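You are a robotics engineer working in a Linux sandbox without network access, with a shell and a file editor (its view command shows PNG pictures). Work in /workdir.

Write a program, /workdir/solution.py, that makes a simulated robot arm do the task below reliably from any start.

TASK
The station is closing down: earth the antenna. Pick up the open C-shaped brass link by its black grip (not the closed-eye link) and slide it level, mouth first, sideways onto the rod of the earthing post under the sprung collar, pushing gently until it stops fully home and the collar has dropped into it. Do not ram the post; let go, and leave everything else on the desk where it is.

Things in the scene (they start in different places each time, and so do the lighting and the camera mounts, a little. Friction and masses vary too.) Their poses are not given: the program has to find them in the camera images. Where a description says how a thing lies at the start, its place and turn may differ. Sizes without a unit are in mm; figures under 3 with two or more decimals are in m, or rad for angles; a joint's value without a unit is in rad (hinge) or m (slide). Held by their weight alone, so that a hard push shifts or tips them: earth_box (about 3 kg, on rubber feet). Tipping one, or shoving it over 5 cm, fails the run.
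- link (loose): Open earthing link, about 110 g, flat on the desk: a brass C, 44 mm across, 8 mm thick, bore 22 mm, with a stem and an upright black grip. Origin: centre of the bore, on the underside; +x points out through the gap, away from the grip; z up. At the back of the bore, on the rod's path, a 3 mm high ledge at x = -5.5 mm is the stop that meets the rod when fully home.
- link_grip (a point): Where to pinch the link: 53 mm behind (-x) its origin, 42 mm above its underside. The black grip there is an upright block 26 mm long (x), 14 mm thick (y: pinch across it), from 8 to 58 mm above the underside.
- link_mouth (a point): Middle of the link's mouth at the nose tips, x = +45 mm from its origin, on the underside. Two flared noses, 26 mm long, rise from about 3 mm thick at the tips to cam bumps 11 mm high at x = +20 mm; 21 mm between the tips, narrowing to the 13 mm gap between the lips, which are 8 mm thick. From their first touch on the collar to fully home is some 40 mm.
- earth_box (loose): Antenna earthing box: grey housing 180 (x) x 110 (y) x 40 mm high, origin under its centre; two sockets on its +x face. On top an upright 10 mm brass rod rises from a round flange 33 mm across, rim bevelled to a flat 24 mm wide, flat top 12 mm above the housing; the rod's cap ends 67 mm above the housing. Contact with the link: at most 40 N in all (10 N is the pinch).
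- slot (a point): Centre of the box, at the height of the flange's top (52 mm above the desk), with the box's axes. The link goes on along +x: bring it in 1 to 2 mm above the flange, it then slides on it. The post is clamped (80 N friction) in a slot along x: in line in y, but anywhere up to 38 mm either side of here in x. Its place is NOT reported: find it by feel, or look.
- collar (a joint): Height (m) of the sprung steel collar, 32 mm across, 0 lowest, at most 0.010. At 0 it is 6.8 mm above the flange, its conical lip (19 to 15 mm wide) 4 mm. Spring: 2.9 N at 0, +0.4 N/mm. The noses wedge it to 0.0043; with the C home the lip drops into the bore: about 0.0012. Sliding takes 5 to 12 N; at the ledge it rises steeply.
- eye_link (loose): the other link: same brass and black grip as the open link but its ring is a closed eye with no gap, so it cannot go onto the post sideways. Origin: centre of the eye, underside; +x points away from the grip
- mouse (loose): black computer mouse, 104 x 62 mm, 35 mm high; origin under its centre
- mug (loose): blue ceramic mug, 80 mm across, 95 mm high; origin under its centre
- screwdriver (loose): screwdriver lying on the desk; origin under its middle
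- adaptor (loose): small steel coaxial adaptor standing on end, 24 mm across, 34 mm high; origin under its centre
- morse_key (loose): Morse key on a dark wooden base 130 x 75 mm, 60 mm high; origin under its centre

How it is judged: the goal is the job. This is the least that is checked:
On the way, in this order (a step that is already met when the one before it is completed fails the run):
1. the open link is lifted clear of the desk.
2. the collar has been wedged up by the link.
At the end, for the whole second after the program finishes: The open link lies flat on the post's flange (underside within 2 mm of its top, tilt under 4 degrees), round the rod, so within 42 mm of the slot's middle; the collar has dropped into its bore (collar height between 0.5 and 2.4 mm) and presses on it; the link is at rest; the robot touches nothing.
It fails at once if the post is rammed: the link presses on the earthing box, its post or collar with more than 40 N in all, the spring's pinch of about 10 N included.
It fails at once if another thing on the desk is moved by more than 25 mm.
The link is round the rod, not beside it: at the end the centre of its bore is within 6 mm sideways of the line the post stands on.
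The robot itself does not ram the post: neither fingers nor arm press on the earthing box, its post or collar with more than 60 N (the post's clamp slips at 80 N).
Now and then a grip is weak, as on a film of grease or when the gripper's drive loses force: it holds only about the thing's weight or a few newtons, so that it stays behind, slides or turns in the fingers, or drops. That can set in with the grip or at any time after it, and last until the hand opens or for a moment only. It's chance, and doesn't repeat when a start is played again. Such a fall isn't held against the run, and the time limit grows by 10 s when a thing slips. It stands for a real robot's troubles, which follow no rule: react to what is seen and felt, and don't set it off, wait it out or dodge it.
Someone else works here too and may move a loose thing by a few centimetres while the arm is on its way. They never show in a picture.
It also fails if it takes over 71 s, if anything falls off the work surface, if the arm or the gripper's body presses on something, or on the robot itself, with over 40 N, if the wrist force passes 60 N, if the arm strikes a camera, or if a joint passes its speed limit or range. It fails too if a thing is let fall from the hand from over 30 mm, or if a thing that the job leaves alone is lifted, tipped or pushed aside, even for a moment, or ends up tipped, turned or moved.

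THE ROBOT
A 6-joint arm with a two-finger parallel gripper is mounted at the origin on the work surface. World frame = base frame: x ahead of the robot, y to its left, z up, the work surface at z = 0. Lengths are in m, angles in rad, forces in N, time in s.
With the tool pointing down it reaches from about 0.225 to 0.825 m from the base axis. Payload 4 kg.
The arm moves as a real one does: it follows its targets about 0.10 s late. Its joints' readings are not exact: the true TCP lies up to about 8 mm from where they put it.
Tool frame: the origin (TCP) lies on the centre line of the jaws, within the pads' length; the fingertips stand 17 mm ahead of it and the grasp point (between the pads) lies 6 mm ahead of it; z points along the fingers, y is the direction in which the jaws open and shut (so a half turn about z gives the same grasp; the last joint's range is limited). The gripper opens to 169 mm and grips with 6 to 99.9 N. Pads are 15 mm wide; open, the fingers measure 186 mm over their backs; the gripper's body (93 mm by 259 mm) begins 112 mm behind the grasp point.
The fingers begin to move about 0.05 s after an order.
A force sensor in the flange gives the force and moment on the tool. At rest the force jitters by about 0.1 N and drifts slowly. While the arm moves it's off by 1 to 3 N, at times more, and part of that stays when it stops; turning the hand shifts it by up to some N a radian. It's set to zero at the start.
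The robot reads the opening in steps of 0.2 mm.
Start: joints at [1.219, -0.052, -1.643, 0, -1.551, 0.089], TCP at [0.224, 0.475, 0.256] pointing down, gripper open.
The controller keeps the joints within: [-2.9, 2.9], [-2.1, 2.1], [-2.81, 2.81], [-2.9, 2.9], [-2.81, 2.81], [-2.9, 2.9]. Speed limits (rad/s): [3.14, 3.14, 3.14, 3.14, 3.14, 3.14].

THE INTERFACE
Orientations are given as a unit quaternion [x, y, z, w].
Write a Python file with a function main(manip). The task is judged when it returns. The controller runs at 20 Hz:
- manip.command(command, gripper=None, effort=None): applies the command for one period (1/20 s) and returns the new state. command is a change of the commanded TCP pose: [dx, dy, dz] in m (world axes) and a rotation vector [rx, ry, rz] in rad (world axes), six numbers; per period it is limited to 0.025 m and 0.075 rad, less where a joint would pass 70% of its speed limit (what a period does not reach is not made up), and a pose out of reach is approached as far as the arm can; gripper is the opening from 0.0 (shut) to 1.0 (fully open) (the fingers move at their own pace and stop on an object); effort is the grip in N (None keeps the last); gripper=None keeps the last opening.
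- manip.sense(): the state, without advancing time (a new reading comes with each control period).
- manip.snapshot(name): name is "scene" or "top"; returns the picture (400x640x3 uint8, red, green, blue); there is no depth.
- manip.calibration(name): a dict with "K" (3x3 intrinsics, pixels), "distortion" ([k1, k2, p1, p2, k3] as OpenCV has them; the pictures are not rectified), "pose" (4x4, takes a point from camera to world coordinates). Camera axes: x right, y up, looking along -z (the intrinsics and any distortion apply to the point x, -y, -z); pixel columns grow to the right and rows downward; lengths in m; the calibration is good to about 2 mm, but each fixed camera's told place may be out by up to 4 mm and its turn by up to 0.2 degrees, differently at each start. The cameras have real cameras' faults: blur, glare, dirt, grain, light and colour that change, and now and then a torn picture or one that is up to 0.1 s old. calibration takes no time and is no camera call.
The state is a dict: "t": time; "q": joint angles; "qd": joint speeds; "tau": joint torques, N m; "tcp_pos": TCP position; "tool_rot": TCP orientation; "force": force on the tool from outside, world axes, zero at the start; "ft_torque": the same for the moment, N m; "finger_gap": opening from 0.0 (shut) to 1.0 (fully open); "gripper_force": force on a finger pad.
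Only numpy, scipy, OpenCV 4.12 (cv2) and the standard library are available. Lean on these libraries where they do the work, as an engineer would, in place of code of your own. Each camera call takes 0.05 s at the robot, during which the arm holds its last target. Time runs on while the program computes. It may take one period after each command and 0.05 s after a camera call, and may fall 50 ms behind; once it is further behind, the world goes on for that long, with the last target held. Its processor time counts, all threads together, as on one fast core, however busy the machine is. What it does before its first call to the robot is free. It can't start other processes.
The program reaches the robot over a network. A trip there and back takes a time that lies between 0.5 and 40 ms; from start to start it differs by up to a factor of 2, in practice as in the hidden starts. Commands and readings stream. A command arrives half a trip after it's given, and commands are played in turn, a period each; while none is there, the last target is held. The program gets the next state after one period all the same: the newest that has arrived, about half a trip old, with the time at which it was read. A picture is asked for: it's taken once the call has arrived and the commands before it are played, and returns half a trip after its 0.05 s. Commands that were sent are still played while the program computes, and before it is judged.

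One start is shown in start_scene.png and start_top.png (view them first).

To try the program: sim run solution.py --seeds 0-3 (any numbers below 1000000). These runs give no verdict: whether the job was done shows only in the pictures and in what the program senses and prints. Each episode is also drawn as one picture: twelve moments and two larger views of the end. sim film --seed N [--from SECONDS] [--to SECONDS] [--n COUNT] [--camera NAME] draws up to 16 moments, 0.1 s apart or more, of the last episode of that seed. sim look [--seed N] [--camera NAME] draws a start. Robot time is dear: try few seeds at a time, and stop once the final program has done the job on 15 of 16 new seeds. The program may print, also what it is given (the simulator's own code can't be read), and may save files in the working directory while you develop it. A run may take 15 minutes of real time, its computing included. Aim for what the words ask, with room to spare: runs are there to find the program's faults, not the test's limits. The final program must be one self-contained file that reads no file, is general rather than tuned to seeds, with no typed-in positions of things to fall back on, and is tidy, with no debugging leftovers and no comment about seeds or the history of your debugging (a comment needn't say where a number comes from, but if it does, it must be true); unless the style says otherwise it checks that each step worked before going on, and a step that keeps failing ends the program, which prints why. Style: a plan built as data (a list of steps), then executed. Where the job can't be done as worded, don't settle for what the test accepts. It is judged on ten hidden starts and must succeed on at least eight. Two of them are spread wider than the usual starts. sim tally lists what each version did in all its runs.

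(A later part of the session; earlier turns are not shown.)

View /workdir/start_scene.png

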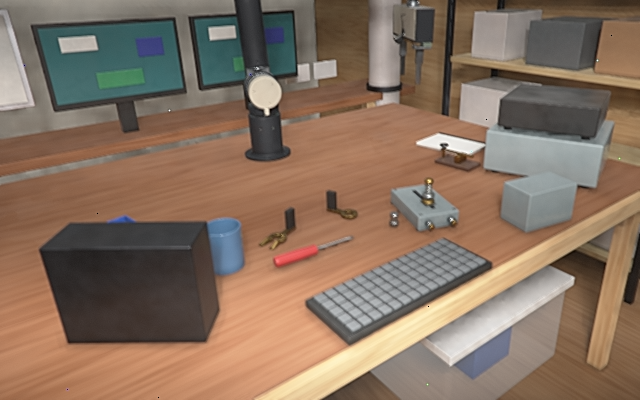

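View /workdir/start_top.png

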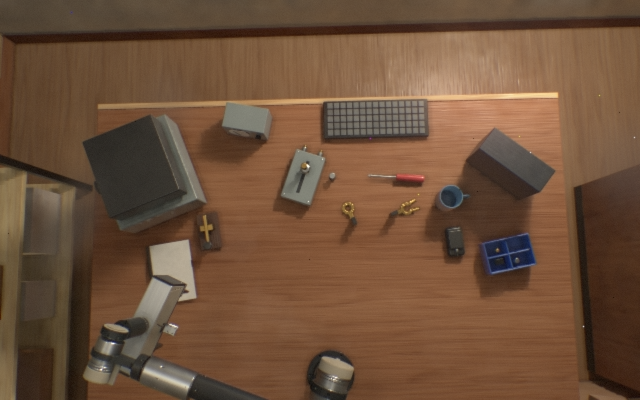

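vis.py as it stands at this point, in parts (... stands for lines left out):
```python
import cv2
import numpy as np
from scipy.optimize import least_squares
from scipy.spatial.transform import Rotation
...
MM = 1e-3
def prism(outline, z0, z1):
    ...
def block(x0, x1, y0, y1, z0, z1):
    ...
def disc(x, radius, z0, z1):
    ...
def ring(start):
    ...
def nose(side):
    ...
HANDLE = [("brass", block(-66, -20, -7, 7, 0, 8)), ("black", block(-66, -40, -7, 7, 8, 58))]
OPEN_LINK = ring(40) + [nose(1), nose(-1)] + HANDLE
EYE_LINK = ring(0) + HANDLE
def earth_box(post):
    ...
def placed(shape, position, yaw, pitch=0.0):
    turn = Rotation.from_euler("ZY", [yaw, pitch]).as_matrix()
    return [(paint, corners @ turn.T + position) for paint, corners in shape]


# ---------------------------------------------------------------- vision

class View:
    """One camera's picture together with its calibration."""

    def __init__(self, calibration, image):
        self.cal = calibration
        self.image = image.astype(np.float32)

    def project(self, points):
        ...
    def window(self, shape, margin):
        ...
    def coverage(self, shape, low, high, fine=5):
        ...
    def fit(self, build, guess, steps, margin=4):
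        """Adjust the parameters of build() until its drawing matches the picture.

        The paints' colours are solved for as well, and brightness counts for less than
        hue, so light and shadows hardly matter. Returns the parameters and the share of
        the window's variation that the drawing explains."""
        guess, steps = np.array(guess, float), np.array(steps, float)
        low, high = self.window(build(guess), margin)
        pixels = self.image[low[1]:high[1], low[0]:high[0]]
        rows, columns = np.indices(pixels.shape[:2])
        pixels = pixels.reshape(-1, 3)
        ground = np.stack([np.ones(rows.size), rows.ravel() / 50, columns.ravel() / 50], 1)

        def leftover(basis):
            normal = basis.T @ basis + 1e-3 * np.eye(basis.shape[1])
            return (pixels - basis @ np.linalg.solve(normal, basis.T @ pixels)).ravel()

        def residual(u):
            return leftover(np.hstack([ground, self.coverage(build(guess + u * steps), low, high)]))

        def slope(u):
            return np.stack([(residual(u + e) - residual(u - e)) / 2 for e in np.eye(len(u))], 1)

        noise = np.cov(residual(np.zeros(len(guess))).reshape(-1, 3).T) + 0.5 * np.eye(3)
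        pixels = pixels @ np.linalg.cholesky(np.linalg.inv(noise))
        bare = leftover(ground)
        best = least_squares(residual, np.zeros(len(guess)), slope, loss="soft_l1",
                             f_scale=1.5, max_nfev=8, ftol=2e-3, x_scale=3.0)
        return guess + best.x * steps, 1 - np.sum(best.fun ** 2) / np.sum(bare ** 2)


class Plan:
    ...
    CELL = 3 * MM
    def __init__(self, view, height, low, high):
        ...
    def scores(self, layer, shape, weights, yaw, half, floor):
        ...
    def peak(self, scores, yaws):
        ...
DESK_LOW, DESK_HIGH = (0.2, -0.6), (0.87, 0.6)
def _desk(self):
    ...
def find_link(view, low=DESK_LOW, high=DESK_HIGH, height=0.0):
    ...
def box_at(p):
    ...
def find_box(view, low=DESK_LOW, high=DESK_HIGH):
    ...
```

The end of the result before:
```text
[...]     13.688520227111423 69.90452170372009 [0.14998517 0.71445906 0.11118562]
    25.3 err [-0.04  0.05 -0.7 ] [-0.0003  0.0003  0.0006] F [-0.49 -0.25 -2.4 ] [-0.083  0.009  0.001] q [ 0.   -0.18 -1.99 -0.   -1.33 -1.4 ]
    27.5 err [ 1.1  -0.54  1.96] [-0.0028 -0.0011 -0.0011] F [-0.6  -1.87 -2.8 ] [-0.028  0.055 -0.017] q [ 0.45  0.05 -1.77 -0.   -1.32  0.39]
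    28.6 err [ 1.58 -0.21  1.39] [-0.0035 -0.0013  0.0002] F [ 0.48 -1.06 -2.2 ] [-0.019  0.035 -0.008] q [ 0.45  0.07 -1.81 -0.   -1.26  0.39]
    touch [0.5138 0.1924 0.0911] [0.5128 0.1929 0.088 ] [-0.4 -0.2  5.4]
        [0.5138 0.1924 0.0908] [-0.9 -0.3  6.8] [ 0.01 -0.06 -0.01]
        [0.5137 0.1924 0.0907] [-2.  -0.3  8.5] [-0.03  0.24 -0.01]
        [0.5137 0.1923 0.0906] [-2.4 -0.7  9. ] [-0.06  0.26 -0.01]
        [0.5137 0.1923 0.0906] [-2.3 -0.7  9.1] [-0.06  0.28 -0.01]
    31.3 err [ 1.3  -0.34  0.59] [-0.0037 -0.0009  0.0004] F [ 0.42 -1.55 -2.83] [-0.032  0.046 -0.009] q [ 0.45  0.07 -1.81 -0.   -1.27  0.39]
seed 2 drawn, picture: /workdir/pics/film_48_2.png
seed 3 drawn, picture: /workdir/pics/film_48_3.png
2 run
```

```bash
cd /workdir; cat > sh.py <<'E'
import pickle,glob,sys
from vis import *
for k,f in enumerate(sorted(glob.glob('d/e_*.pkl'))):
    D=pickle.load(open(f,'rb')); rows=[]
    for tag,s,im in D['shots'][1:]:
        r=[]
        for n in('top','scene'):
            v=View(D['cal'][n],im[n]); c=np.clip(v.project(s['tcp_pos']).astype(int),[75,60],[565,340])
            a=cv2.resize(im[n][c[1]-60:c[1]+60,c[0]-75:c[0]+75,::-1],None,fx=3,fy=3,interpolation=cv2.INTER_CUBIC)
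            cv2.putText(a,tag,(5,20),0,.7,(255,255,255),2); r.append(a)
        rows.append(np.hstack(r))
    cv2.imwrite(f'pics/s{k}.png',np.vstack([np.hstack(rows[i*2:i*2+2]) for i in range(5)]))
E
python3 sh.py
```

View /workdir/pics/s0.png

View /workdir/pics/s1.png

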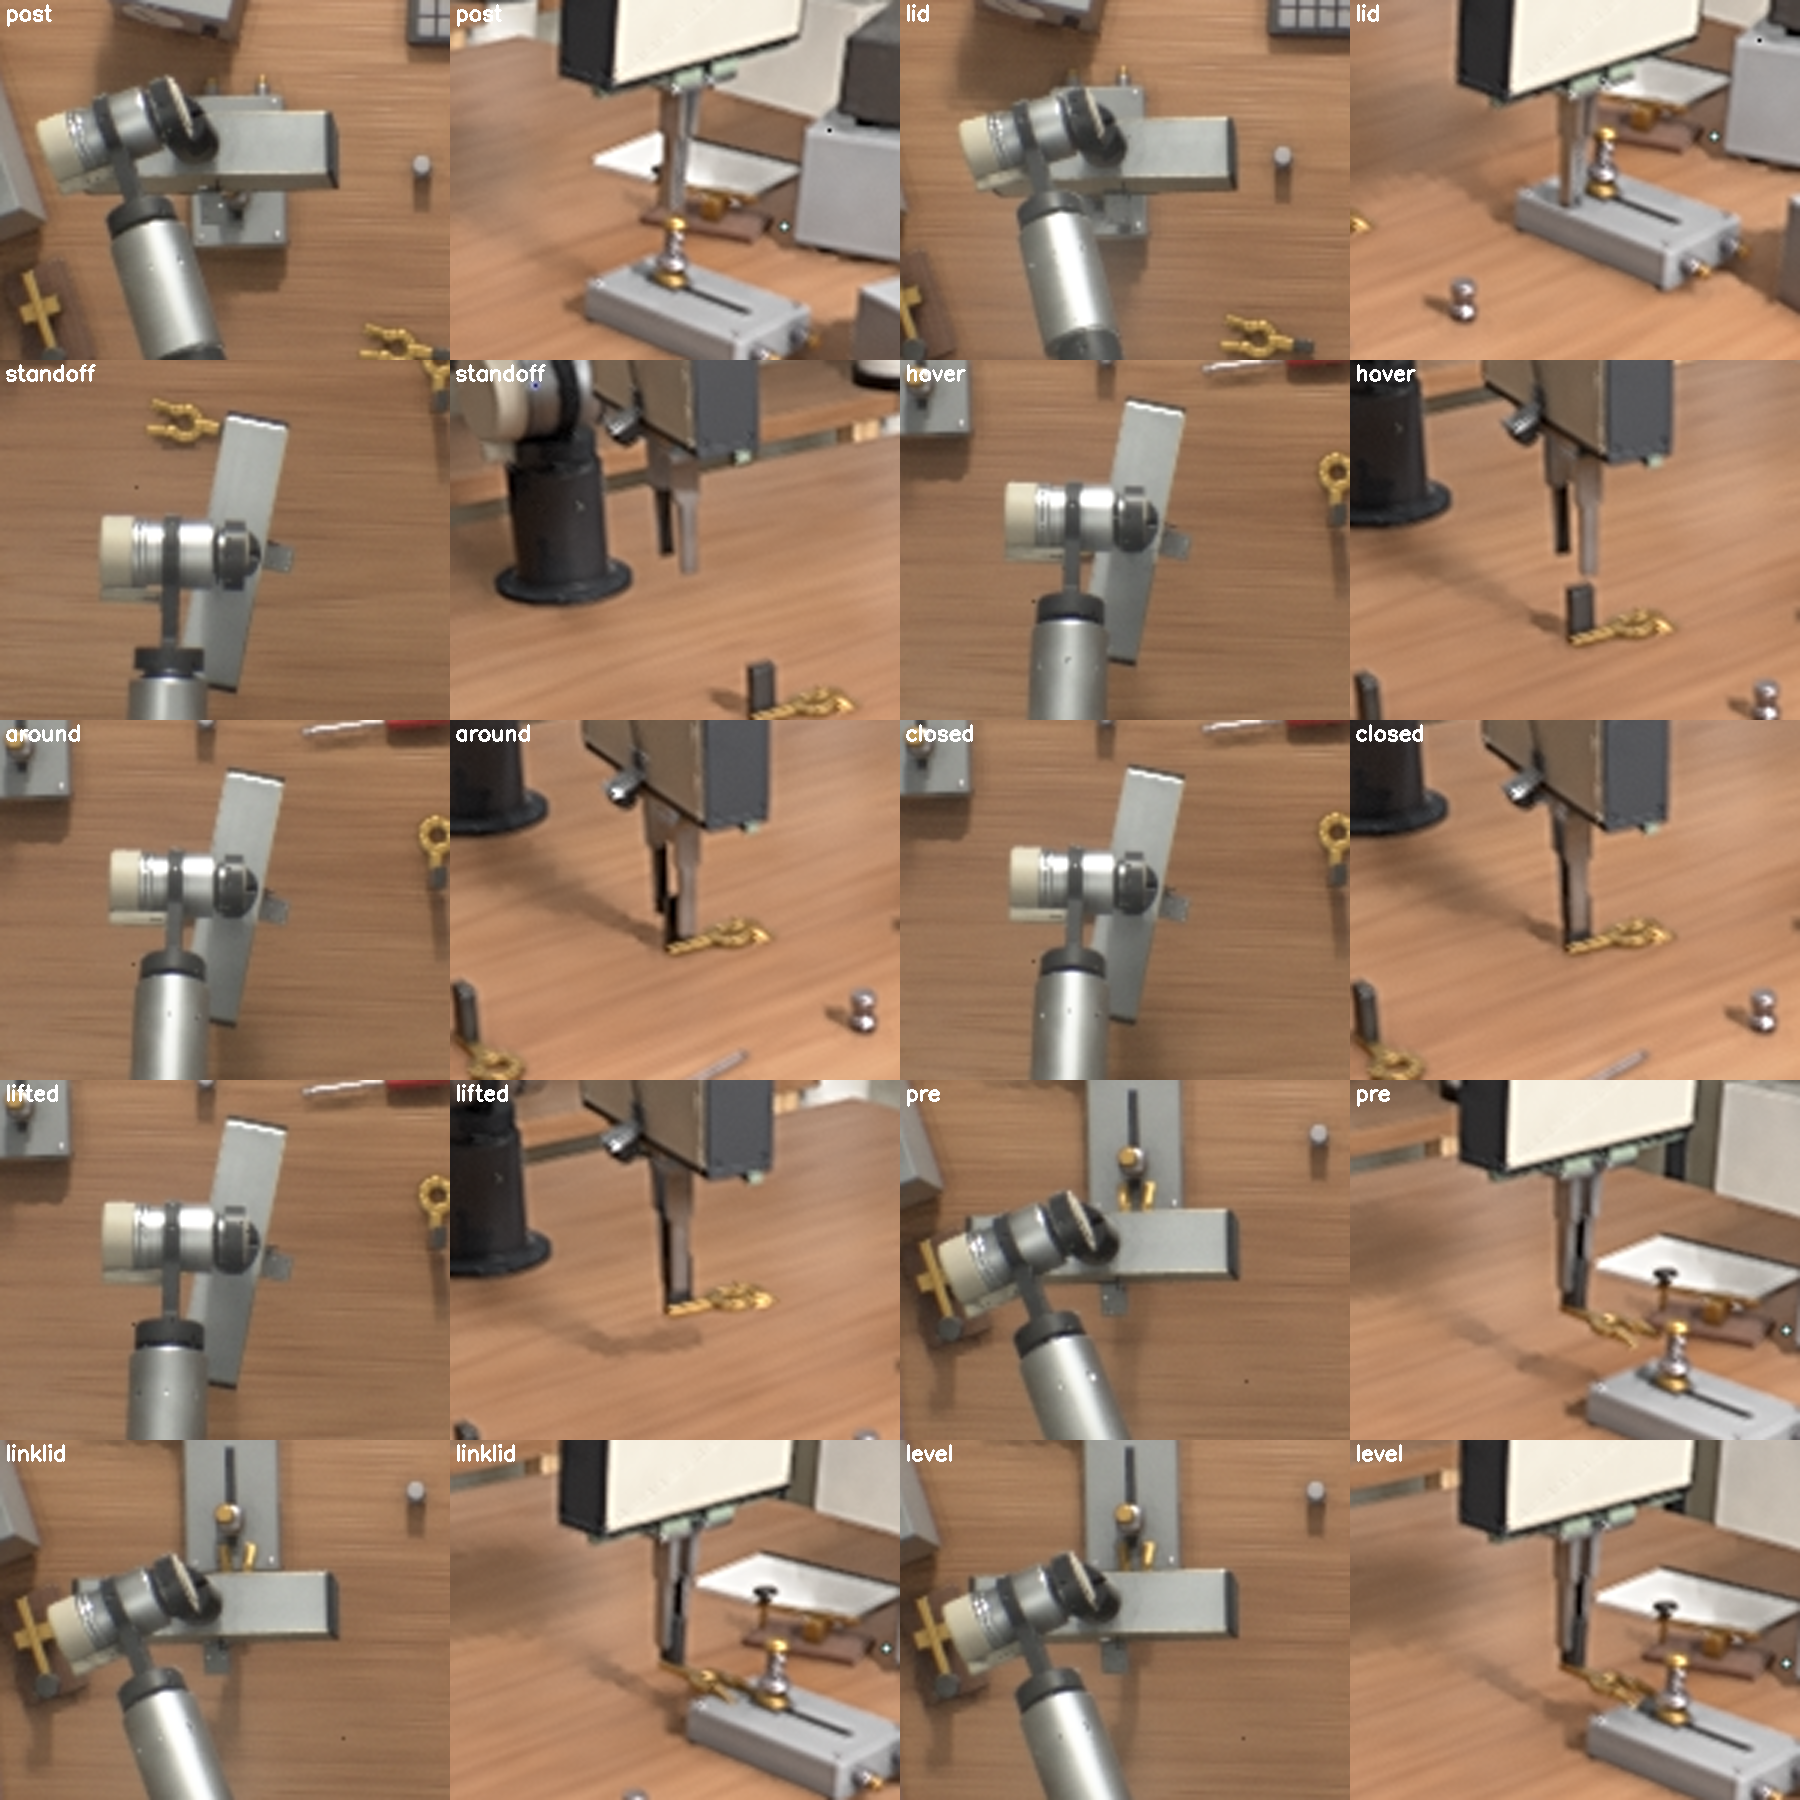

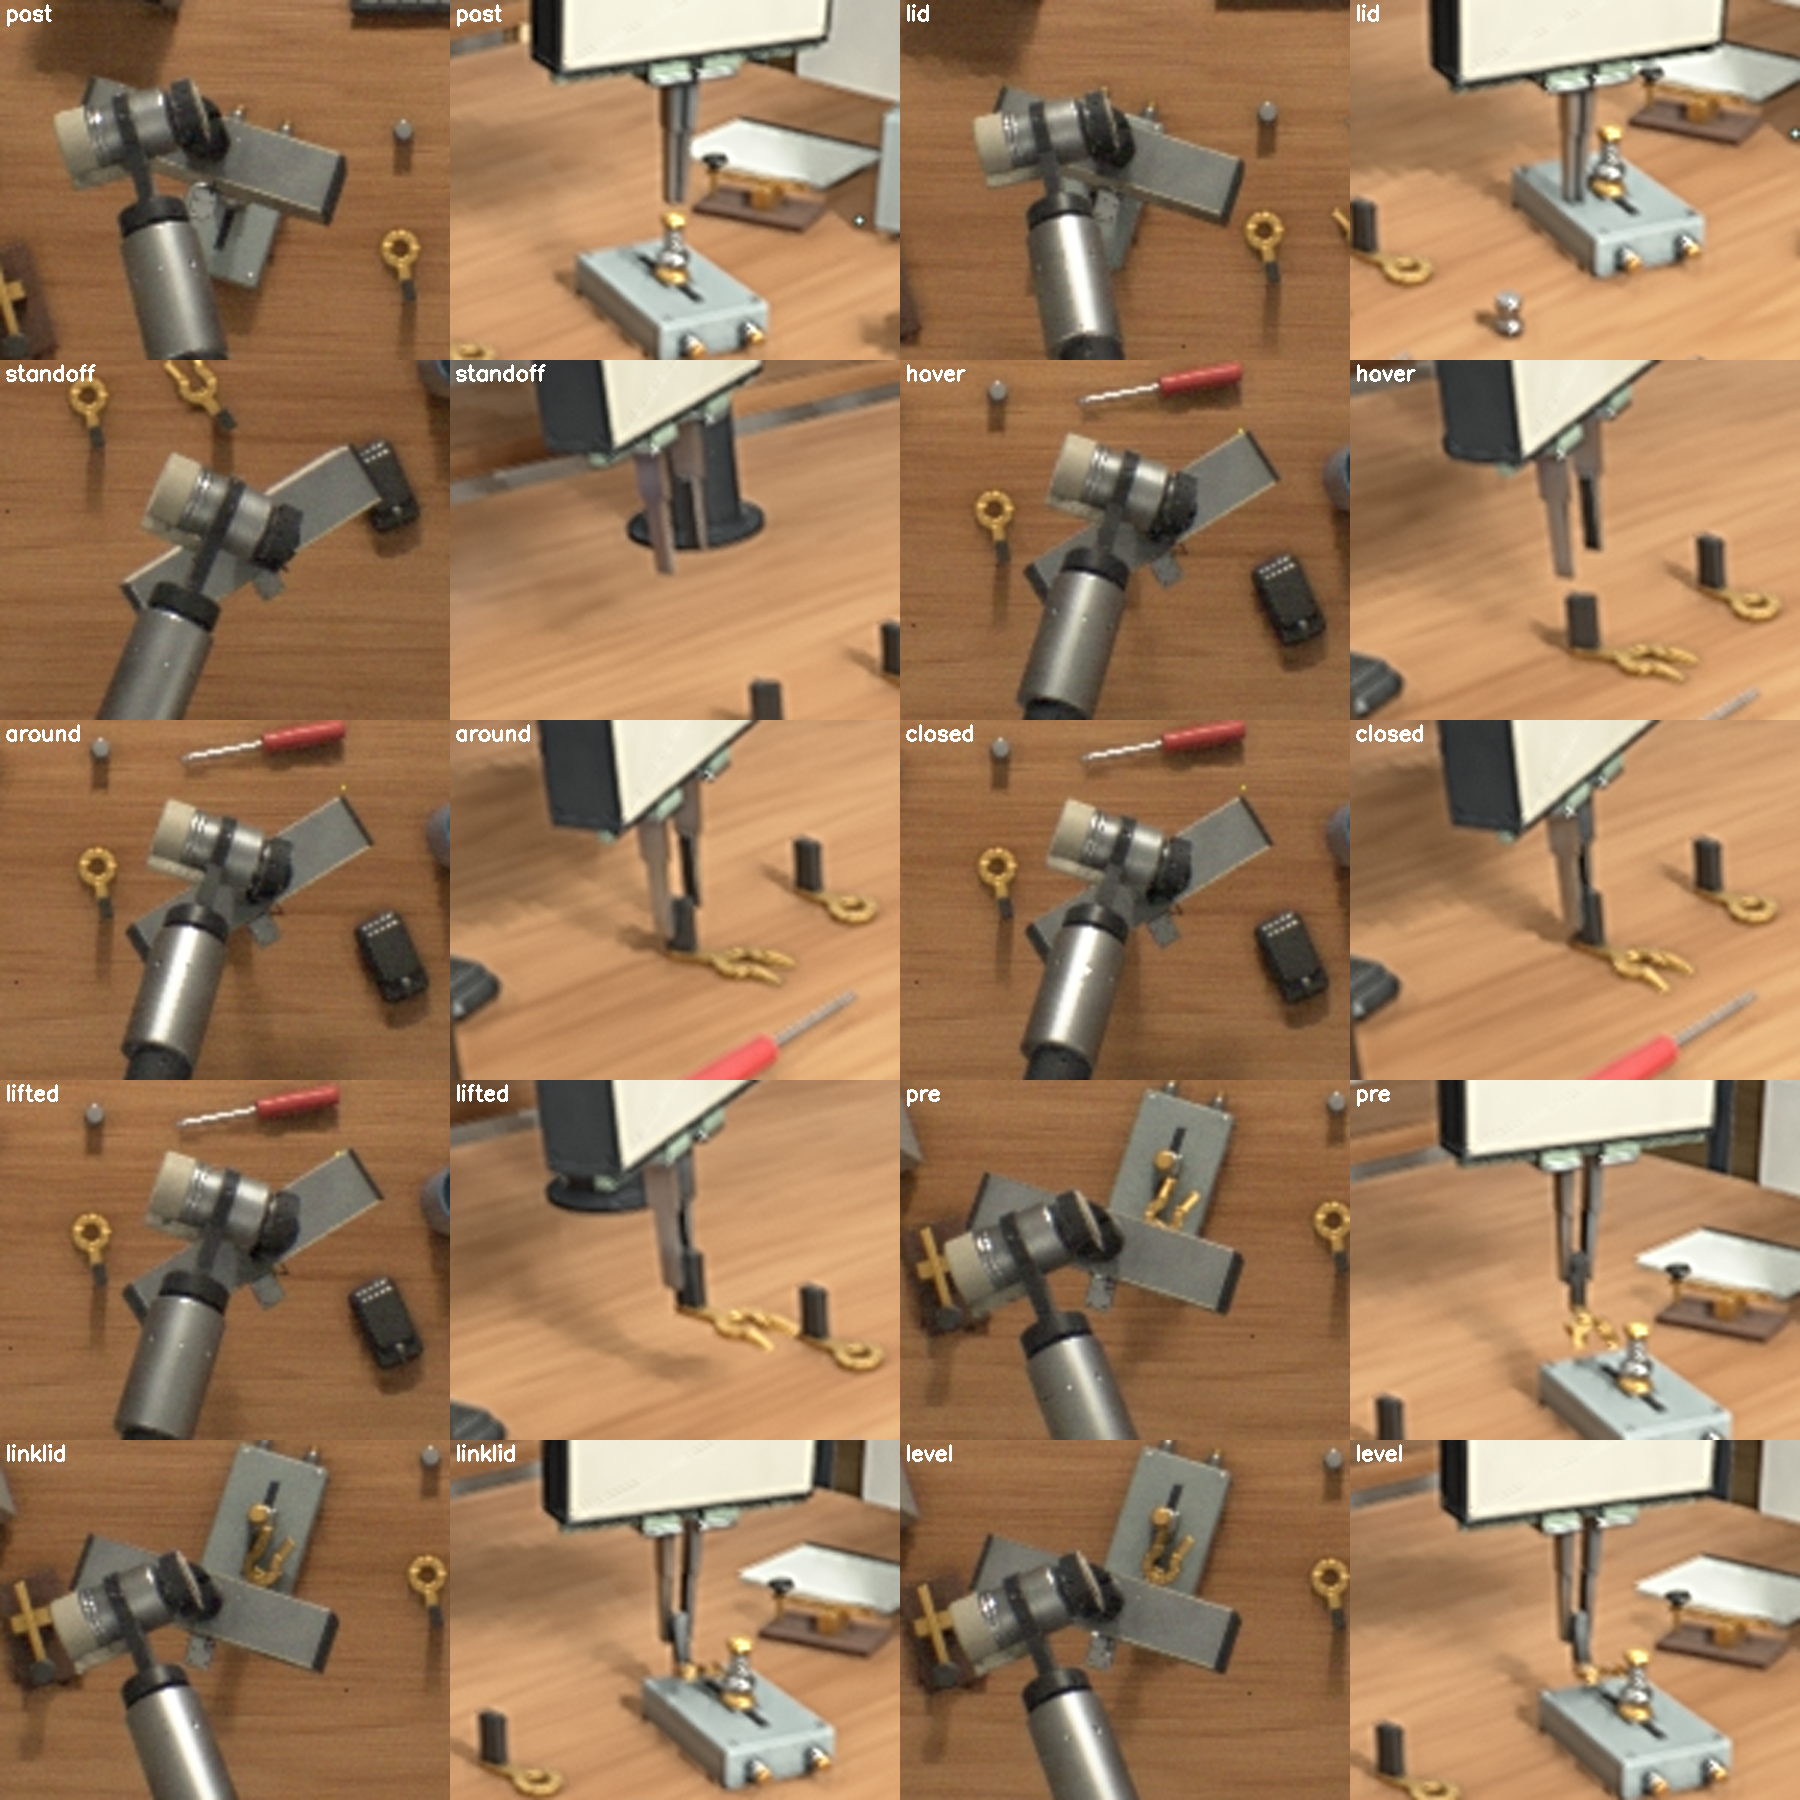

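```bash
cd /workdir; cat > solution.py <<'E'
"""Earth the antenna: slide the open brass link onto the earthing post, under its collar.

The top camera finds the link and the box by matching drawings of them to its picture.
The fingertips then feel the post, which ties the cameras to the arm's own readings.
The scene camera watches for things being moved while the arm hides them from above.
The link takes its height from a touch on the box's lid and goes home by feel.
The job itself is the list PLAN at the end of the file.
"""
from collections import Counter, namedtuple
from itertools import product

import cv2
import numpy as np
from scipy.optimize import least_squares
from scipy.spatial.transform import Rotation

cv2.setNumThreads(1)

MM = 1e-3
UP = np.array([0.0, 0.0, 1.0])

# The robot.
PERIOD = 0.05
LAG = 0.12
FULL_OPENING = 169 * MM
FINGERTIP = 17 * MM             # ahead of the TCP
GRASP_POINT = 6 * MM            # ahead of the TCP
SHUT_FINGERS = (7.5 * MM, 8.5 * MM)     # half their size along the tool's x and y
WRIST_RANGE = 2.83
WORK_AREA = ((0.2, -0.6), (0.87, 0.6))

# The things.
GRIP_BEHIND = 53 * MM
GRIP_HEIGHT = 42 * MM
GRIP_THICKNESS = 14 * MM
NOSE_AHEAD = 45 * MM
LID = 40 * MM
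FLANGE = 52 * MM
CAP = 107 * MM
COLLAR_RADIUS = 16 * MM

# How the job is done.
CLEAR = CAP + 15 * MM           # fingertips or link pass over everything at this height
OPENING = 38 * MM
GRIP_FORCE = 80.0
HOME_FORCE = 16.0
RUN_UP = 68 * MM                # from the bore to the rod where the slide starts
MAX_TRIES = 4


class StepFailed(Exception):
    """A step's check did not pass."""


def heading(yaw):
    return np.array([np.cos(yaw), np.sin(yaw), 0.0])


def at(point, height):
    return np.array([point[0], point[1], height])


def deadband(value, width):
    return value - np.clip(value, -width, width)


# ------------------------------------------------------------------ shapes
# A shape is a list of convex parts, (paint, corners), in drawing order. Sizes here are in mm.

def prism(outline, z0, z1):
    return np.array([(x, y, z) for z in (z0, z1) for x, y in outline]) * MM


def block(x0, x1, y0, y1, z0, z1):
    return prism([(x0, y0), (x1, y0), (x1, y1), (x0, y1)], z0, z1)


def disc(x, radius, z0, z1):
    turns = np.linspace(0, 2 * np.pi, 14, endpoint=False)
    return prism([(x + radius * np.cos(a), radius * np.sin(a)) for a in turns], z0, z1)


def ring(half_gap):
    turns = np.radians(np.linspace(half_gap, 360 - half_gap, 11))
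    return [("brass", prism([(r * np.cos(a), r * np.sin(a)) for r in (11, 22) for a in ends], 0, 8))
            for ends in zip(turns, turns[1:])]


def nose(side):
    corners = [(9, 6.5, 8), (15, 16, 8), (20, 6.5, 11), (20, 16, 11), (45, 10.5, 3), (44, 19.5, 3)]
    return "brass", np.array([(x, side * y, h) for x, y, z in corners for h in (0, z)]) * MM


def earth_box(post):
    return [("side", block(-90, 90, -55, 55, 3, 40)),
            *[("socket", block(90, 106, y - 6, y + 6, 14, 26)) for y in (-30, 30)],
            *[("brass", block(106, 114, y - 4, y + 4, 16, 24)) for y in (-30, 30)],
            ("lid", block(-90, 90, -55, 55, 40, 40)),
            ("slot", block(-58, 58, -5, 5, 40, 40)),
            ("flange", disc(post, 16.5, 40, 50)),
            ("steel", disc(post, 16, 59, 68)),
            ("steel", disc(post, 9, 68, 99)),
            ("brass", disc(post, 11, 99, 107))]


HANDLE = [("brass", block(-66, -20, -7, 7, 0, 8)), ("black", block(-66, -40, -7, 7, 8, 58))]
OPEN_LINK = ring(40) + [nose(1), nose(-1)] + HANDLE
EYE_LINK = ring(0) + HANDLE


def placed(shape, position, yaw, pitch=0.0):
    turn = Rotation.from_euler("ZY", [yaw, pitch]).as_matrix()
    return [(paint, corners @ turn.T + position) for paint, corners in shape]


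def link_at(pose, height=0.0, shape=OPEN_LINK):
    """pose: x, y, yaw."""
    return placed(shape, at(pose, height), pose[2])


def box_at(pose):
    """pose: x, y, yaw, the post's place along the slot."""
    return placed(earth_box(pose[3] / MM), at(pose, 0.0), pose[2])


LINK_STEPS = (MM, MM, 0.03)
BOX_STEPS = (MM, MM, 0.012, MM)


# ------------------------------------------------------------------ vision

class View:
    """One camera's picture together with its calibration."""

    def __init__(self, calibration, image):
        self.calibration = calibration
        self.image = image.astype(np.float32)

    def project(self, points):
        pose, lens = self.calibration["pose"], self.calibration["K"]
        k1, k2, p1, p2, k3 = self.calibration["distortion"]
        p = (np.asarray(points) - pose[:3, 3]) @ pose[:3, :3]
        x, y = -p[..., 0] / p[..., 2], p[..., 1] / p[..., 2]
        r = x * x + y * y
        radial = 1 + r * (k1 + r * (k2 + r * k3))
        u = x * radial + 2 * p1 * x * y + p2 * (r + 2 * x * x)
        v = y * radial + 2 * p2 * x * y + p1 * (r + 2 * y * y)
        return np.stack([lens[0, 0] * u + lens[0, 2], lens[1, 1] * v + lens[1, 2]], -1)

    def colours(self, points):
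        """The picture's colours at a 2-D array of world points."""
        return cv2.remap(self.image, self.project(points).astype(np.float32), None,
                         cv2.INTER_LINEAR, borderMode=cv2.BORDER_REPLICATE)

    def coverage(self, shape, low, high, fine=5):
        """For each paint, the share it covers of each pixel in the window low..high."""
        paints = list(dict.fromkeys(paint for paint, _ in shape))
        width, height = high - low
        labels = np.zeros((height * fine, width * fine), np.uint8)
        uv = self.project(np.vstack([corners for _, corners in shape]))
        uv = np.round(((uv - low + 0.5) * fine - 0.5) * 16).astype(np.int32)
        ends = np.cumsum([len(corners) for _, corners in shape])
        for (paint, corners), end in zip(shape, ends):
            hull = cv2.convexHull(uv[end - len(corners):end])
            cv2.fillConvexPoly(labels, hull, paints.index(paint) + 1, shift=4)
        layers = [cv2.resize(cv2.compare(labels, i + 1, cv2.CMP_EQ), (width, height),
                             interpolation=cv2.INTER_AREA) for i in range(len(paints))]
        return np.stack([cv2.GaussianBlur(layer.astype(np.float32) / 255, (0, 0), 0.6).ravel()
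                         for layer in layers], 1)

    def fit(self, build, guess, steps, spread=0):
        """Adjust the parameters of build() until its drawing matches the picture.

        The paints' colours are solved for too, and colour differences are weighted by their
        noise, so light and shadow hardly matter. With spread, the fit starts from the best
        place on a grid of that many steps either way in the first two parameters.
        Returns the parameters and the share of the window's variation that they explain."""
        guess, steps = np.array(guess, float), np.array(steps, float)
        uv = self.project(np.vstack([corners for _, corners in build(guess)]))
        size, margin = np.array(self.image.shape[1::-1]), 4 + spread // 4
        low = np.clip(uv.min(0) - margin, 0, size - 8).astype(int)
        high = np.clip(uv.max(0) + margin + 1, low + 8, size).astype(int)
        pixels = self.image[low[1]:high[1], low[0]:high[0]]
        rows, columns = np.indices(pixels.shape[:2]).reshape(2, -1)
        ground = np.stack([np.ones(rows.size), rows / 50, columns / 50], 1)
        pixels = pixels.reshape(-1, 3)

        def leftover(basis):
            normal = basis.T @ basis + 1e-3 * np.eye(basis.shape[1])
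            return (pixels - basis @ np.linalg.solve(normal, basis.T @ pixels)).ravel()

        def residual(u):
            return leftover(np.hstack([ground, self.coverage(build(guess + u * steps), low, high)]))

        def slope(u):
            return np.stack([(residual(u + e) - residual(u - e)) / 2 for e in np.eye(len(u))], 1)

        zero = np.zeros(len(guess))
        noise = np.cov(residual(zero).reshape(-1, 3).T) + 0.5 * np.eye(3)
        pixels = pixels @ np.linalg.cholesky(np.linalg.inv(noise))
        if spread:
            starts = [np.r_[xy, zero[2:]] for xy in product(range(-spread, spread + 1, 6), repeat=2)]
            start = min(starts, key=lambda u: np.sum(residual(u) ** 2))
            return self.fit(build, guess + start * steps, steps)
        best = least_squares(residual, zero, slope, loss="soft_l1", f_scale=1.5,
                             x_scale=3.0, ftol=1e-3, max_nfev=8)
        return guess + best.x * steps, 1 - np.sum(best.fun ** 2) / np.sum(leftover(ground) ** 2)


class DeskMap:
    """The top picture redrawn on a level plane, as layers: yellow, grey and bright."""
    CELL = 3 * MM

    def __init__(self, view, height):
        x, y = np.meshgrid(*(np.arange(a, b, self.CELL) for a, b in zip(*WORK_AREA)))
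        self.points = np.stack([x, y, np.full_like(x, height)], -1)
        image = view.colours(self.points)
        wood = np.median(image[::4, ::4].reshape(-1, 3), 0)
        across = np.cross(wood, np.ones(3))     # blind to the wood, its shadows and white glare
        self.yellow = (image @ (across * np.sign(across[1]) / np.linalg.norm(across))).astype(np.float32)
        self.bright = image.mean(2)
        tint = (image[..., 0] - image[..., 2]) / (self.bright + 10)
        self.grey = np.clip(1 - tint * (wood.mean() + 10) / (wood[0] - wood[2]), 0, 1).astype(np.float32)

    def correlate(self, layer, floor, shape, values, yaws, half):
        """How well a layer matches the shape's plan, for every yaw and place.

        values gives each paint's level; contrast below floor counts as none."""
        size = 2 * half + 1
        padded = cv2.copyMakeBorder(layer, half, half, half, half, cv2.BORDER_REPLICATE)
        variance = cv2.blur(padded ** 2, (size, size)) - cv2.blur(padded, (size, size)) ** 2
        scale = size * np.sqrt(np.maximum(variance[half:-half, half:-half], 0) + floor ** 2)
        scores = []
        for yaw in yaws:
            plan = np.zeros((size * 3, size * 3), np.float32)
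            for paint, corners in placed(shape, np.zeros(3), yaw):
                points = np.round((corners[:, :2] / self.CELL + half) * 3 + 1).astype(np.int32)
                cv2.fillConvexPoly(plan, cv2.convexHull(points), values.get(paint, 0.0))
            plan = cv2.GaussianBlur(cv2.resize(plan, (size, size), interpolation=cv2.INTER_AREA), (0, 0), 0.7)
            plan -= plan.mean()
            scores.append(cv2.matchTemplate(padded, plan / np.linalg.norm(plan), cv2.TM_CCORR) / scale)
        return np.array(scores)

    def peak(self, scores, yaws):
        k, row, column = np.unravel_index(np.argmax(scores), scores.shape)
        return np.array([*self.points[row, column, :2], yaws[k]])

    def clearance(self):
        """For every place, the distance to the nearest thing that is not bare desk."""
        def standing_out(layer):
            return cv2.blur(layer, (3, 3)) - cv2.blur(layer, (61, 61))
        taken = ((cv2.blur(self.grey, (3, 3)) > 0.6) | (np.abs(standing_out(self.yellow)) > 6)
                 | (standing_out(self.bright) < -0.45 * np.median(self.bright)))
        return cv2.distanceTransform((~taken).astype(np.uint8), cv2.DIST_L2, 5) * self.CELL


def find_link(view):
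    """The open link's x, y and yaw in the top view."""
    desk = DeskMap(view, 6 * MM)
    yaws = np.radians(np.arange(0, 360, 12))
    scores = desk.correlate(desk.yellow, 1.0, OPEN_LINK, {"brass": 1.0}, yaws, 18)
    for _ in range(3):
        guess = desk.peak(scores, yaws)
        pose, match = view.fit(link_at, guess, LINK_STEPS)
        _, as_eye = view.fit(lambda p: link_at(p, shape=EYE_LINK), guess, LINK_STEPS)
        if match > max(0.35, as_eye):
            return pose
        scores[:, np.linalg.norm(desk.points[..., :2] - guess[:2], axis=2) < 30 * MM] = 0
    raise StepFailed("the open link is not to be seen")


def find_box(view):
    """The box's x, y, yaw and its post's place in the top view; +x is the end away from the robot."""
    desk = DeskMap(view, LID)
    yaws = np.radians(np.arange(-82.5, 90, 7.5))
    lid = [part for part in earth_box(0) if part[0] in ("lid", "slot")]
    guess = desk.peak(desk.correlate(desk.grey, 0.1, lid, {"lid": 1.0, "slot": 1.0}, yaws, 38)
                      + 0.5 * desk.correlate(desk.bright, 4.0, lid, {"slot": -1.0}, yaws, 16), yaws)
    posts = np.arange(-42, 43, 2) * MM
    caps = view.colours([at(guess, CAP) + np.outer(posts, heading(guess[2]))])[0]
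    post = posts[np.argmax(np.convolve(caps[:, 0] - caps[:, 2], np.ones(7), "same"))]
    pose, _ = view.fit(box_at, [*guess, post], BOX_STEPS)
    pose, match = view.fit(box_at, pose, BOX_STEPS)
    if match < 0.55:
        raise StepFailed("the earthing box is not to be seen")
    return pose


class Cameras:
    """The two cameras; their told places are corrected as better knowledge comes in."""

    def __init__(self, manip):
        self.manip = manip
        self.calibration = {name: dict(manip.calibration(name)) for name in ("top", "scene")}

    def look(self, name):
        """The median of a few pictures, which drops torn ones and thins the grain."""
        return View(self.calibration[name], np.median([self.manip.snapshot(name) for _ in range(3)], 0))

    def shift(self, name, offset):
        pose = np.array(self.calibration[name]["pose"], float)
        pose[:3, 3] += offset
        self.calibration[name]["pose"] = pose


class Watch:
    """Remembers where a thing is in the scene camera, to tell later whether it was moved."""

    def __init__(self, view, build, pose, steps):
        self.build, self.steps = build, steps
        self.pose, self.match = view.fit(build, pose, steps, spread=6)

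    def moved(self, view):
        pose, match = view.fit(self.build, self.pose, self.steps)
        return np.linalg.norm(pose[:2] - self.pose[:2]) > 5 * MM or match < 0.55 * self.match


# ------------------------------------------------------------------ the arm

def pointing_down(yaw):
    return Rotation.from_euler("ZX", [yaw, np.pi])


class Arm:
    """Moves the tool, pointing down. yaw is not wrapped, so it also fixes the last joint's turn."""

    def __init__(self, manip):
        self.manip = manip
        self.state = manip.sense()
        self.goal = self.position.copy()
        q = self.state["q"]
        self.yaw = q[0] - q[5]
        self.shoulder_offset = np.hypot(*self.goal[:2]) * np.sin(q[0] - np.arctan2(*self.goal[1::-1]))
        self.holding = False

    @property
    def position(self):
        return np.asarray(self.state["tcp_pos"])

    @property
    def force(self):
        return np.asarray(self.state["force"])

    @property
    def gap(self):
        return self.state["finger_gap"] * FULL_OPENING

    def base_turn(self, point):
        return np.arctan2(point[1], point[0]) + np.arcsin(self.shoulder_offset / np.hypot(*point[:2]))

    def reaches(self, point, yaw):
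        return abs(self.base_turn(point) - yaw) < WRIST_RANGE

    def send(self, shift=(0, 0, 0), turn=(0, 0, 0), **fingers):
        self.state = self.manip.command(np.r_[shift, turn], **fingers)
        if self.holding and self.gap < GRIP_THICKNESS / 2:
            self.holding = False
            raise StepFailed("the link has dropped out of the fingers")

    def step(self, shift, turn=0.0):
        self.goal = self.goal + shift
        self.yaw += turn
        self.send(shift, turn * UP)

    def wait(self, seconds):
        """Hold still; returns the mean force meanwhile."""
        forces = []
        for _ in range(round(seconds / PERIOD)):
            self.send()
            forces.append(self.force)
        return np.mean(forces, 0)

    def fingers(self, opening, effort=None, wait=True):
        self.send(gripper=opening / FULL_OPENING, effort=effort)
        gaps = [self.gap]
        while wait and len(gaps) < 40 and (len(gaps) < 5 or np.ptp(gaps[-3:]) > 0.3 * MM):
            self.send()
            gaps.append(self.gap)

    def move(self, target, yaw=None, speed=0.33):
        """A straight move with a smooth start and stop."""
        shift = target - self.goal
        turn = 0.0 if yaw is None else yaw - self.yaw
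        swing = self.base_turn(target) - self.base_turn(self.goal)
        cruise = max(np.linalg.norm(shift) / speed, abs(turn) / 1.35, abs(swing) / 1.1, abs(swing - turn) / 1.6)
        ramp = np.hanning(int(np.clip(10 * np.sqrt(cruise), 3, 8)) + 2)[1:-1]
        profile = np.convolve(np.ones(int(cruise / PERIOD) + 1), ramp)
        for share in profile / profile.sum():
            self.step(share * shift, share * turn)

    def settle(self, tolerance=0.5 * MM):
        """Take out the error that the joints' friction leaves between goal and reading."""
        self.wait(0.15)
        for _ in range(14):
            error = self.goal - self.position
            twist = (pointing_down(self.yaw) * Rotation.from_quat(self.state["tool_rot"]).inv()).as_rotvec()
            if np.linalg.norm(error) < tolerance and np.linalg.norm(twist) < 6 * tolerance:
                break
            self.send(0.25 * error, 0.25 * twist)

    def feel(self, direction, distance, speed=0.015, threshold=3.5):
        """Advance until something resists. Returns the TCP's place there, or None."""
        tare = self.wait(0.1)
        for i in range(int(np.ceil(distance / speed / PERIOD)) + 3):
            left = max(distance - i * speed * PERIOD, 0.0)
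            self.step(direction * min(left, speed * PERIOD))
            if (tare - self.force) @ direction > threshold:
                self.step(-direction * speed * LAG / 2)
                self.wait(0.1)
                if (tare - self.force) @ direction > threshold / 2:
                    return self.position.copy()
                self.step(direction * speed * LAG / 2)
        return None

    def rise(self, height):
        if height > self.goal[2]:
            self.move(at(self.goal, height), speed=0.2)


# ------------------------------------------------------------------ the job

class Job:
    """The steps of the job and what they have found out so far."""

    def __init__(self, manip):
        self.arm = Arm(manip)
        self.cameras = Cameras(manip)
        self.box = self.box_watch = None
        self.link = self.link_watch = None
        self.desk = None
        self.floor = 0.0            # what the arm reads as the desk's height
        self.hold = None            # from the link's underside up to the TCP
        self.slide_yaw = None       # the tool's yaw for the slide, less the box's

    @property
    def post(self):
        return at(self.box, 0.0) + self.box[3] * heading(self.box[2])

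    def stand_back(self, point, distance):
        """Draw the hand towards the base, out of the top camera's way."""
        arm = self.arm
        arm.rise(self.floor + CLEAR + (self.hold if arm.holding else FINGERTIP))
        bearing = np.arctan2(point[1], point[0])
        target = at(heading(bearing) * max(np.hypot(*point[:2]) - distance, 0.26), arm.goal[2])
        arm.move(target, None if arm.holding else bearing)
        arm.wait(0.15)

    def locate_box(self):
        self.box = find_box(self.cameras.look("top"))
        self.box_watch = Watch(self.cameras.look("scene"), box_at, self.box, BOX_STEPS)

    def box_stayed(self):
        """If the box seems moved, look at it afresh and return False."""
        if not self.box_watch.moved(self.cameras.look("scene")):
            return True
        self.stand_back(self.box, 0.27)
        self.locate_box()
        return False

    def survey(self):
        self.arm.fingers(0.0, effort=20.0, wait=False)
        top, scene = self.cameras.look("top"), self.cameras.look("scene")
        self.desk = DeskMap(top, 0.0)
        self.box = find_box(top)
        self.link = find_link(top)
        seen, _ = scene.fit(box_at, self.box, BOX_STEPS, spread=24)
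        self.cameras.shift("scene", at(self.box - seen, 0.0))
        self.box_watch = Watch(scene, box_at, self.box, BOX_STEPS)

    def feel_post(self):
        """Touch the lid, then the collar from behind and from the side, with shut fingers."""
        arm = self.arm
        room = 16 * MM
        reach_x, reach_y = (COLLAR_RADIUS + half for half in SHUT_FINGERS)
        for _ in range(2):
            ahead, left = heading(self.box[2]), heading(self.box[2] + np.pi / 2)
            arm.rise(CLEAR + FINGERTIP)
            arm.move(at(self.post - (reach_x + room) * ahead, CLEAR + FINGERTIP), self.box[2])
            arm.settle(1.5 * MM)
            if self.box_stayed():
                break
        else:
            raise StepFailed("the box does not stay where it was seen")
        if arm.feel(-UP, CLEAR - LID - 16 * MM, speed=0.06, threshold=6.0) is not None:
            raise StepFailed("something is in the way behind the post")
        behind = arm.feel(ahead, 2 * room + 4 * MM)
        if behind is None:
            raise StepFailed("the post is not where it was seen")
        post = self.post + ahead * ((behind - self.post) @ ahead + reach_x)
        height = arm.goal[2]
        arm.move(arm.goal - 8 * MM * ahead)
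        arm.move(at(post - (reach_x + 6 * MM) * ahead - (reach_y + room) * left, height), speed=0.15)
        arm.move(at(post - (reach_y + room) * left, height), speed=0.15)
        arm.settle(1.5 * MM)
        beside = arm.feel(left, 2 * room)
        if beside is None:
            raise StepFailed("the post was not felt from the side")
        post = post + left * ((beside - post) @ left + reach_y)
        arm.move(at(post - (reach_y + 10 * MM) * left, height - 4 * MM))
        arm.wait(0.1)
        lid = arm.feel(-UP, 24 * MM, speed=0.02)
        if lid is None:
            raise StepFailed("the lid was not felt")
        self.floor = lid[2] - FINGERTIP - LID
        offset = post - self.post
        for name in self.cameras.calibration:
            self.cameras.shift(name, offset)
        for pose in (self.box, self.box_watch.pose, self.link):
            pose[:2] += offset[:2]

    def locate_link(self):
        self.arm.fingers(OPENING, wait=False)
        self.stand_back(self.link, 0.19)
        self.link = find_link(self.cameras.look("top"))
        self.link_watch = Watch(self.cameras.look("scene"), link_at, self.link, LINK_STEPS)

    def choose_grasp(self, grip):
        """The tool's yaw at the grip, and for the slide (None if the wrist has no way to get there)."""
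        arm = self.arm
        ends = [self.post - (GRIP_BEHIND + s) * heading(self.box[2]) for s in (0.0, RUN_UP)]
        options = []
        for k in range(-4, 4):
            yaw = self.link[2] + k * np.pi
            if arm.reaches(grip, yaw):
                options.append((np.inf, yaw, None))
                options += [(abs(yaw - arm.yaw) + abs(self.box[2] + turn - yaw), yaw, turn)
                            for turn in ([-np.pi, np.pi] if k % 2 else [0.0])
                            if all(arm.reaches(end, self.box[2] + turn) for end in ends)]
        return min(options, key=lambda option: option[0])[1:]

    def reach_link(self):
        """Hover over the grip, and make sure that the link is still there."""
        for _ in range(3):
            grip = at(self.link, 0.0) - GRIP_BEHIND * heading(self.link[2])
            yaw, self.slide_yaw = self.choose_grasp(grip)
            self.arm.move(at(grip, self.arm.goal[2]), yaw)
            self.arm.move(at(grip, self.floor + 72 * MM + FINGERTIP), speed=0.2)
            self.arm.settle(MM)
            if not self.link_watch.moved(self.cameras.look("scene")):
                return
            before = self.link
            self.locate_link()
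            if np.linalg.norm(self.link[:2] - before[:2]) < 3 * MM:
                self.link_watch.moved = lambda view: False
        raise StepFailed("the link keeps being moved")

    def grasp(self):
        arm = self.arm
        depth = arm.goal[2] - (self.floor + GRIP_HEIGHT + GRASP_POINT - 3 * MM)
        if arm.feel(-UP, depth, speed=0.05, threshold=6.0) is not None:
            raise StepFailed("the fingers met something on the way down to the grip")
        arm.settle(MM)
        arm.fingers(0.0, effort=15.0)
        arm.fingers(0.0, effort=GRIP_FORCE)
        if abs(arm.gap - GRIP_THICKNESS) > 0.7 * MM:
            raise StepFailed(f"the fingers closed to {arm.gap / MM:.1f} mm, not square on the grip")
        self.hold = arm.position[2] - self.floor
        arm.holding = True

    def carry(self):
        arm = self.arm
        arm.rise(self.floor + CLEAR + self.hold)
        if self.slide_yaw is None:
            raise StepFailed("the wrist cannot turn this grasp to the post")
        for _ in range(2):
            start = self.post - (GRIP_BEHIND + RUN_UP) * heading(self.box[2])
            arm.move(at(start, arm.goal[2]), self.box[2] + self.slide_yaw)
            arm.settle(MM)
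            if self.box_stayed():
                return
        raise StepFailed("the box does not stay where it was seen")

    def level(self):
        """Touch the lid with the link: that gives its height and shows that it has not slipped."""
        arm = self.arm
        expected = self.floor + LID + self.hold
        touch = arm.feel(-UP, arm.goal[2] - expected - 7 * MM, speed=0.06, threshold=6.0)
        if touch is None:
            arm.settle(MM)
            touch = arm.feel(-UP, 14 * MM, speed=0.012, threshold=3.0)
        if touch is None or abs(touch[2] - expected) > 3 * MM:
            raise StepFailed("the link has slipped in the fingers")
        start = self.post - (GRIP_BEHIND + RUN_UP) * heading(self.box[2])
        arm.move(at(start, touch[2] + FLANGE - LID + 1.5 * MM), speed=0.08)
        arm.settle()

    def slide(self):
        """Push the link on, giving way sideways and in height, until the ledge stops it."""
        arm = self.arm
        ahead, left = heading(self.box[2]), heading(self.box[2] + np.pi / 2)
        line = arm.goal.copy()
        tare = arm.wait(0.15)
        for _ in range(300):
            to_go = (self.post - arm.position) @ ahead - GRIP_BEHIND
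            force = arm.force - tare
            push = -force @ ahead
            if push > HOME_FORCE or to_go < -9 * MM:
                break
            give = 0.08 * MM * (left * deadband(force @ left, 2.0) + UP * deadband(force[2], 3.0))
            line += give
            drift = line - arm.position
            drift -= ahead * (drift @ ahead)
            speed = 0.02 if to_go > 50 * MM else 0.012 if to_go > 8 * MM else 0.006
            arm.step(ahead * speed * PERIOD + give + 0.1 * drift)
        else:
            raise StepFailed("the link makes no headway")
        arm.goal = arm.position.copy()
        if abs(to_go) > 6 * MM:
            raise StepFailed(f"the slide ended {to_go / MM:.0f} mm before home, pushing {push:.0f} N")
        for _ in range(20):
            force = arm.force - tare
            arm.step(0.06 * MM * (force + 3.0 * ahead))
            if np.linalg.norm(force + 3.0 * ahead) < 2.0:
                break

    def release(self):
        arm = self.arm
        arm.holding = False
        arm.fingers(OPENING)
        if arm.gap < OPENING - 5 * MM:
            raise StepFailed("the fingers did not open")
        arm.rise(self.floor + CLEAR + FINGERTIP + 20 * MM)

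    def inspect(self):
        self.stand_back(self.box, 0.27)
        self.cameras.look("top"), self.cameras.look("scene")

    def lift_hand(self):
        self.arm.rise(self.floor + CLEAR + FINGERTIP)

    def let_go(self):
        self.arm.holding = False
        self.arm.fingers(OPENING)
        self.lift_hand()

    def put_back(self):
        """Set the link down on a free part of the desk, if it is still in the hand."""
        arm = self.arm
        if arm.holding:
            arm.move(arm.goal - heading(self.box[2]) * max(
                0.0, RUN_UP + GRIP_BEHIND - (self.post - arm.goal) @ heading(self.box[2])), speed=0.03)
            arm.rise(self.floor + CLEAR + self.hold)
            points = self.desk.points
            usable = np.abs(np.hypot(points[..., 0], points[..., 1]) - 0.48) < 0.06
            merit = (np.minimum(self.desk.clearance(), 0.1)
                     - 0.1 * np.linalg.norm(points[..., :2] - arm.goal[:2], axis=2) - ~usable)
            spot = points[np.unravel_index(np.argmax(merit), merit.shape)]
            flip = self.slide_yaw or 0.0
            yaw = arm.yaw if self.slide_yaw is not None else np.sign(arm.yaw) * np.pi / 2
            arm.move(at(spot, arm.goal[2]), yaw)
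            arm.feel(-UP, arm.goal[2] - self.floor - self.hold + 3 * MM, speed=0.04)
            self.link = np.array([*spot[:2], 0.0])
        self.let_go()


Step = namedtuple("Step", "name action recovery resume")

PLAN = [
    Step("survey the desk", Job.survey, None, "survey the desk"),
    Step("feel the post", Job.feel_post, Job.lift_hand, "feel the post"),
    Step("locate the link", Job.locate_link, None, "locate the link"),
    Step("reach the link", Job.reach_link, None, "locate the link"),
    Step("grasp the link", Job.grasp, Job.let_go, "locate the link"),
    Step("carry it to the box", Job.carry, Job.put_back, "locate the link"),
    Step("level it with the flange", Job.level, Job.put_back, "locate the link"),
    Step("slide it home", Job.slide, Job.put_back, "locate the link"),
    Step("let go", Job.release, None, "let go"),
    Step("inspect the result", Job.inspect, None, "locate the link"),
]


def execute(plan, job):
    """Run the steps in order. After a failure, recover and go on from the step that it names."""
    names = [step.name for step in plan]
    failures = Counter()
    index = 0
    while index < len(plan):
        step = plan[index]
        try:
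            step.action(job)
            index += 1
        except StepFailed as reason:
            print(f"{job.arm.state['t']:.1f} s, {step.name}: {reason}")
            failures[step.name] += 1
            if step.recovery:
                try:
                    step.recovery(job)
                except StepFailed as further:
                    print(f"while recovering: {further}")
            if failures[step.name] >= MAX_TRIES:
                print(f"Giving up: '{step.name}' failed {MAX_TRIES} times.")
                return
            index = names.index(step.resume)
    print("The link is home on the post.")


def main(manip):
    execute(PLAN, Job(manip))
E
cat > wrap.py <<'E'

# ---- dev wrapper
import pickle as _pk, time as _tm
_main=main; _L={'log':[],'shots':[],'marks':[]}; _J=[]
class _M:
    def __init__(s,m): s.m=m
    def sense(s): return s.m.sense()
    def calibration(s,n): return s.m.calibration(n)
    def snapshot(s,n): return s.m.snapshot(n)
    def command(s,c,**k):
        r=s.m.command(c,**k); _L['log'].append(r); _L.setdefault('cmd',[]).append(np.array(c)); return r
_look=Cameras.look
def _lk(s,n):
    v=_look(s,n); _L['shots'].append((s.manip.sense(),n,dict(v.calibration),v.image.astype('u1'))); return v
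Cameras.look=_lk
_mv=Watch.moved
def _m2(s,v):
    p,m=v.fit(s.build,s.pose,s.steps); print('   watch',((p-s.pose)[:2]*1e3).round(1),round(m,2),round(s.match,2)); return _mv(s,v)
Watch.moved=_m2
_sh=Cameras.shift
def _s2(s,n,o): print('   shift',n,(o*1e3).round(1)); _sh(s,n,o)
Cameras.shift=_s2
def _w(st):
    def f(job):
        _J[:]=[job]
        _L['marks'].append((st.name,job.arm.state['t'],len(_L['log']),{k:(v.copy() if hasattr(v,'copy') else v) for k,v in job.__dict__.items() if isinstance(v,(np.ndarray,float))}))
        st.action(job)
    return st._replace(action=f)
PLAN=[_w(s) for s in PLAN]
def main(m):
    try: _main(_M(m))
    finally:
        name='d/r_%d.pkl'%(_tm.time()*1000%1e9)
        print(name,' '.join('%s@%.1f'%(a.split()[0],b) for a,b,_,_ in _L['marks']))
        j=_J[0]; print('   floor %.1f'%(j.floor*1e3),'box',np.round(j.box,3),'link',np.round(j.link,3))
        _pk.dump(_L,open(name,'wb'))
E
cat > r.sh <<'E'
cat solution.py wrap.py > dev.py; sim run dev.py --seeds $1
E
sh r.sh 2-3
```

```text
seed 2: ran (40.42 s, 0.94 s of it while the program computed)
  peaks (forces smoothed over 0.04 s; joint_speed as a share of its limit): {'wrist_N': 16.67, 'joint_speed': 0.47}; upsets: ['link was moved 19 mm at 13.7 s']
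  printed:
       shift scene [ 6.  -2.4  0. ]
       watch [-0.  0.] 0.8 0.8
       shift top [0.3 1.2 0. ]
       shift scene [0.3 1.2 0. ]
       watch [16.1 -8.1] 0.59 0.75
       watch [-0.2  0.1] 0.75 0.78
       watch [0. 0.] 0.8 0.8
    The link is home on the post.
    d/r_220974208.pkl survey@0.0 feel@0.0 locate@10.6 reach@12.8 grasp@19.3 carry@21.4 level@24.3 slide@28.2 let@36.5 inspect@37.5
       floor 5.2 box [ 0.598  0.141 -0.283  0.006] link [ 0.563 -0.188  0.576]
seed 3: ran (37.13 s, 0.86 s of it while the program computed)
  peaks (forces smoothed over 0.04 s; joint_speed as a share of its limit): {'wrist_N': 16.14, 'joint_speed': 0.51}; upsets: ['link was moved 25 mm at 2.4 s']
  printed:
       shift scene [-2.4  2.1  0. ]
       watch [ 0.1 -0.1] 0.7 0.72
       shift top [3.2 4.7 0. ]
       shift scene [3.2 4.7 0. ]
       watch [-0.  0.] 0.78 0.82
       watch [ 0.1 -0.1] 0.71 0.72
    The link is home on the post.
    d/r_220962495.pkl survey@0.0 feel@0.0 locate@11.2 reach@13.6 grasp@16.1 carry@18.3 level@21.1 slide@24.8 let@33.4 inspect@34.4
       floor 5.7 box [ 0.672  0.206  0.056 -0.031] link [0.468 0.011 1.404]
seed 2 drawn, picture: /workdir/pics/film_50_2.png
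seed 3 drawn, picture: /workdir/pics/film_50_3.png
2 run
```

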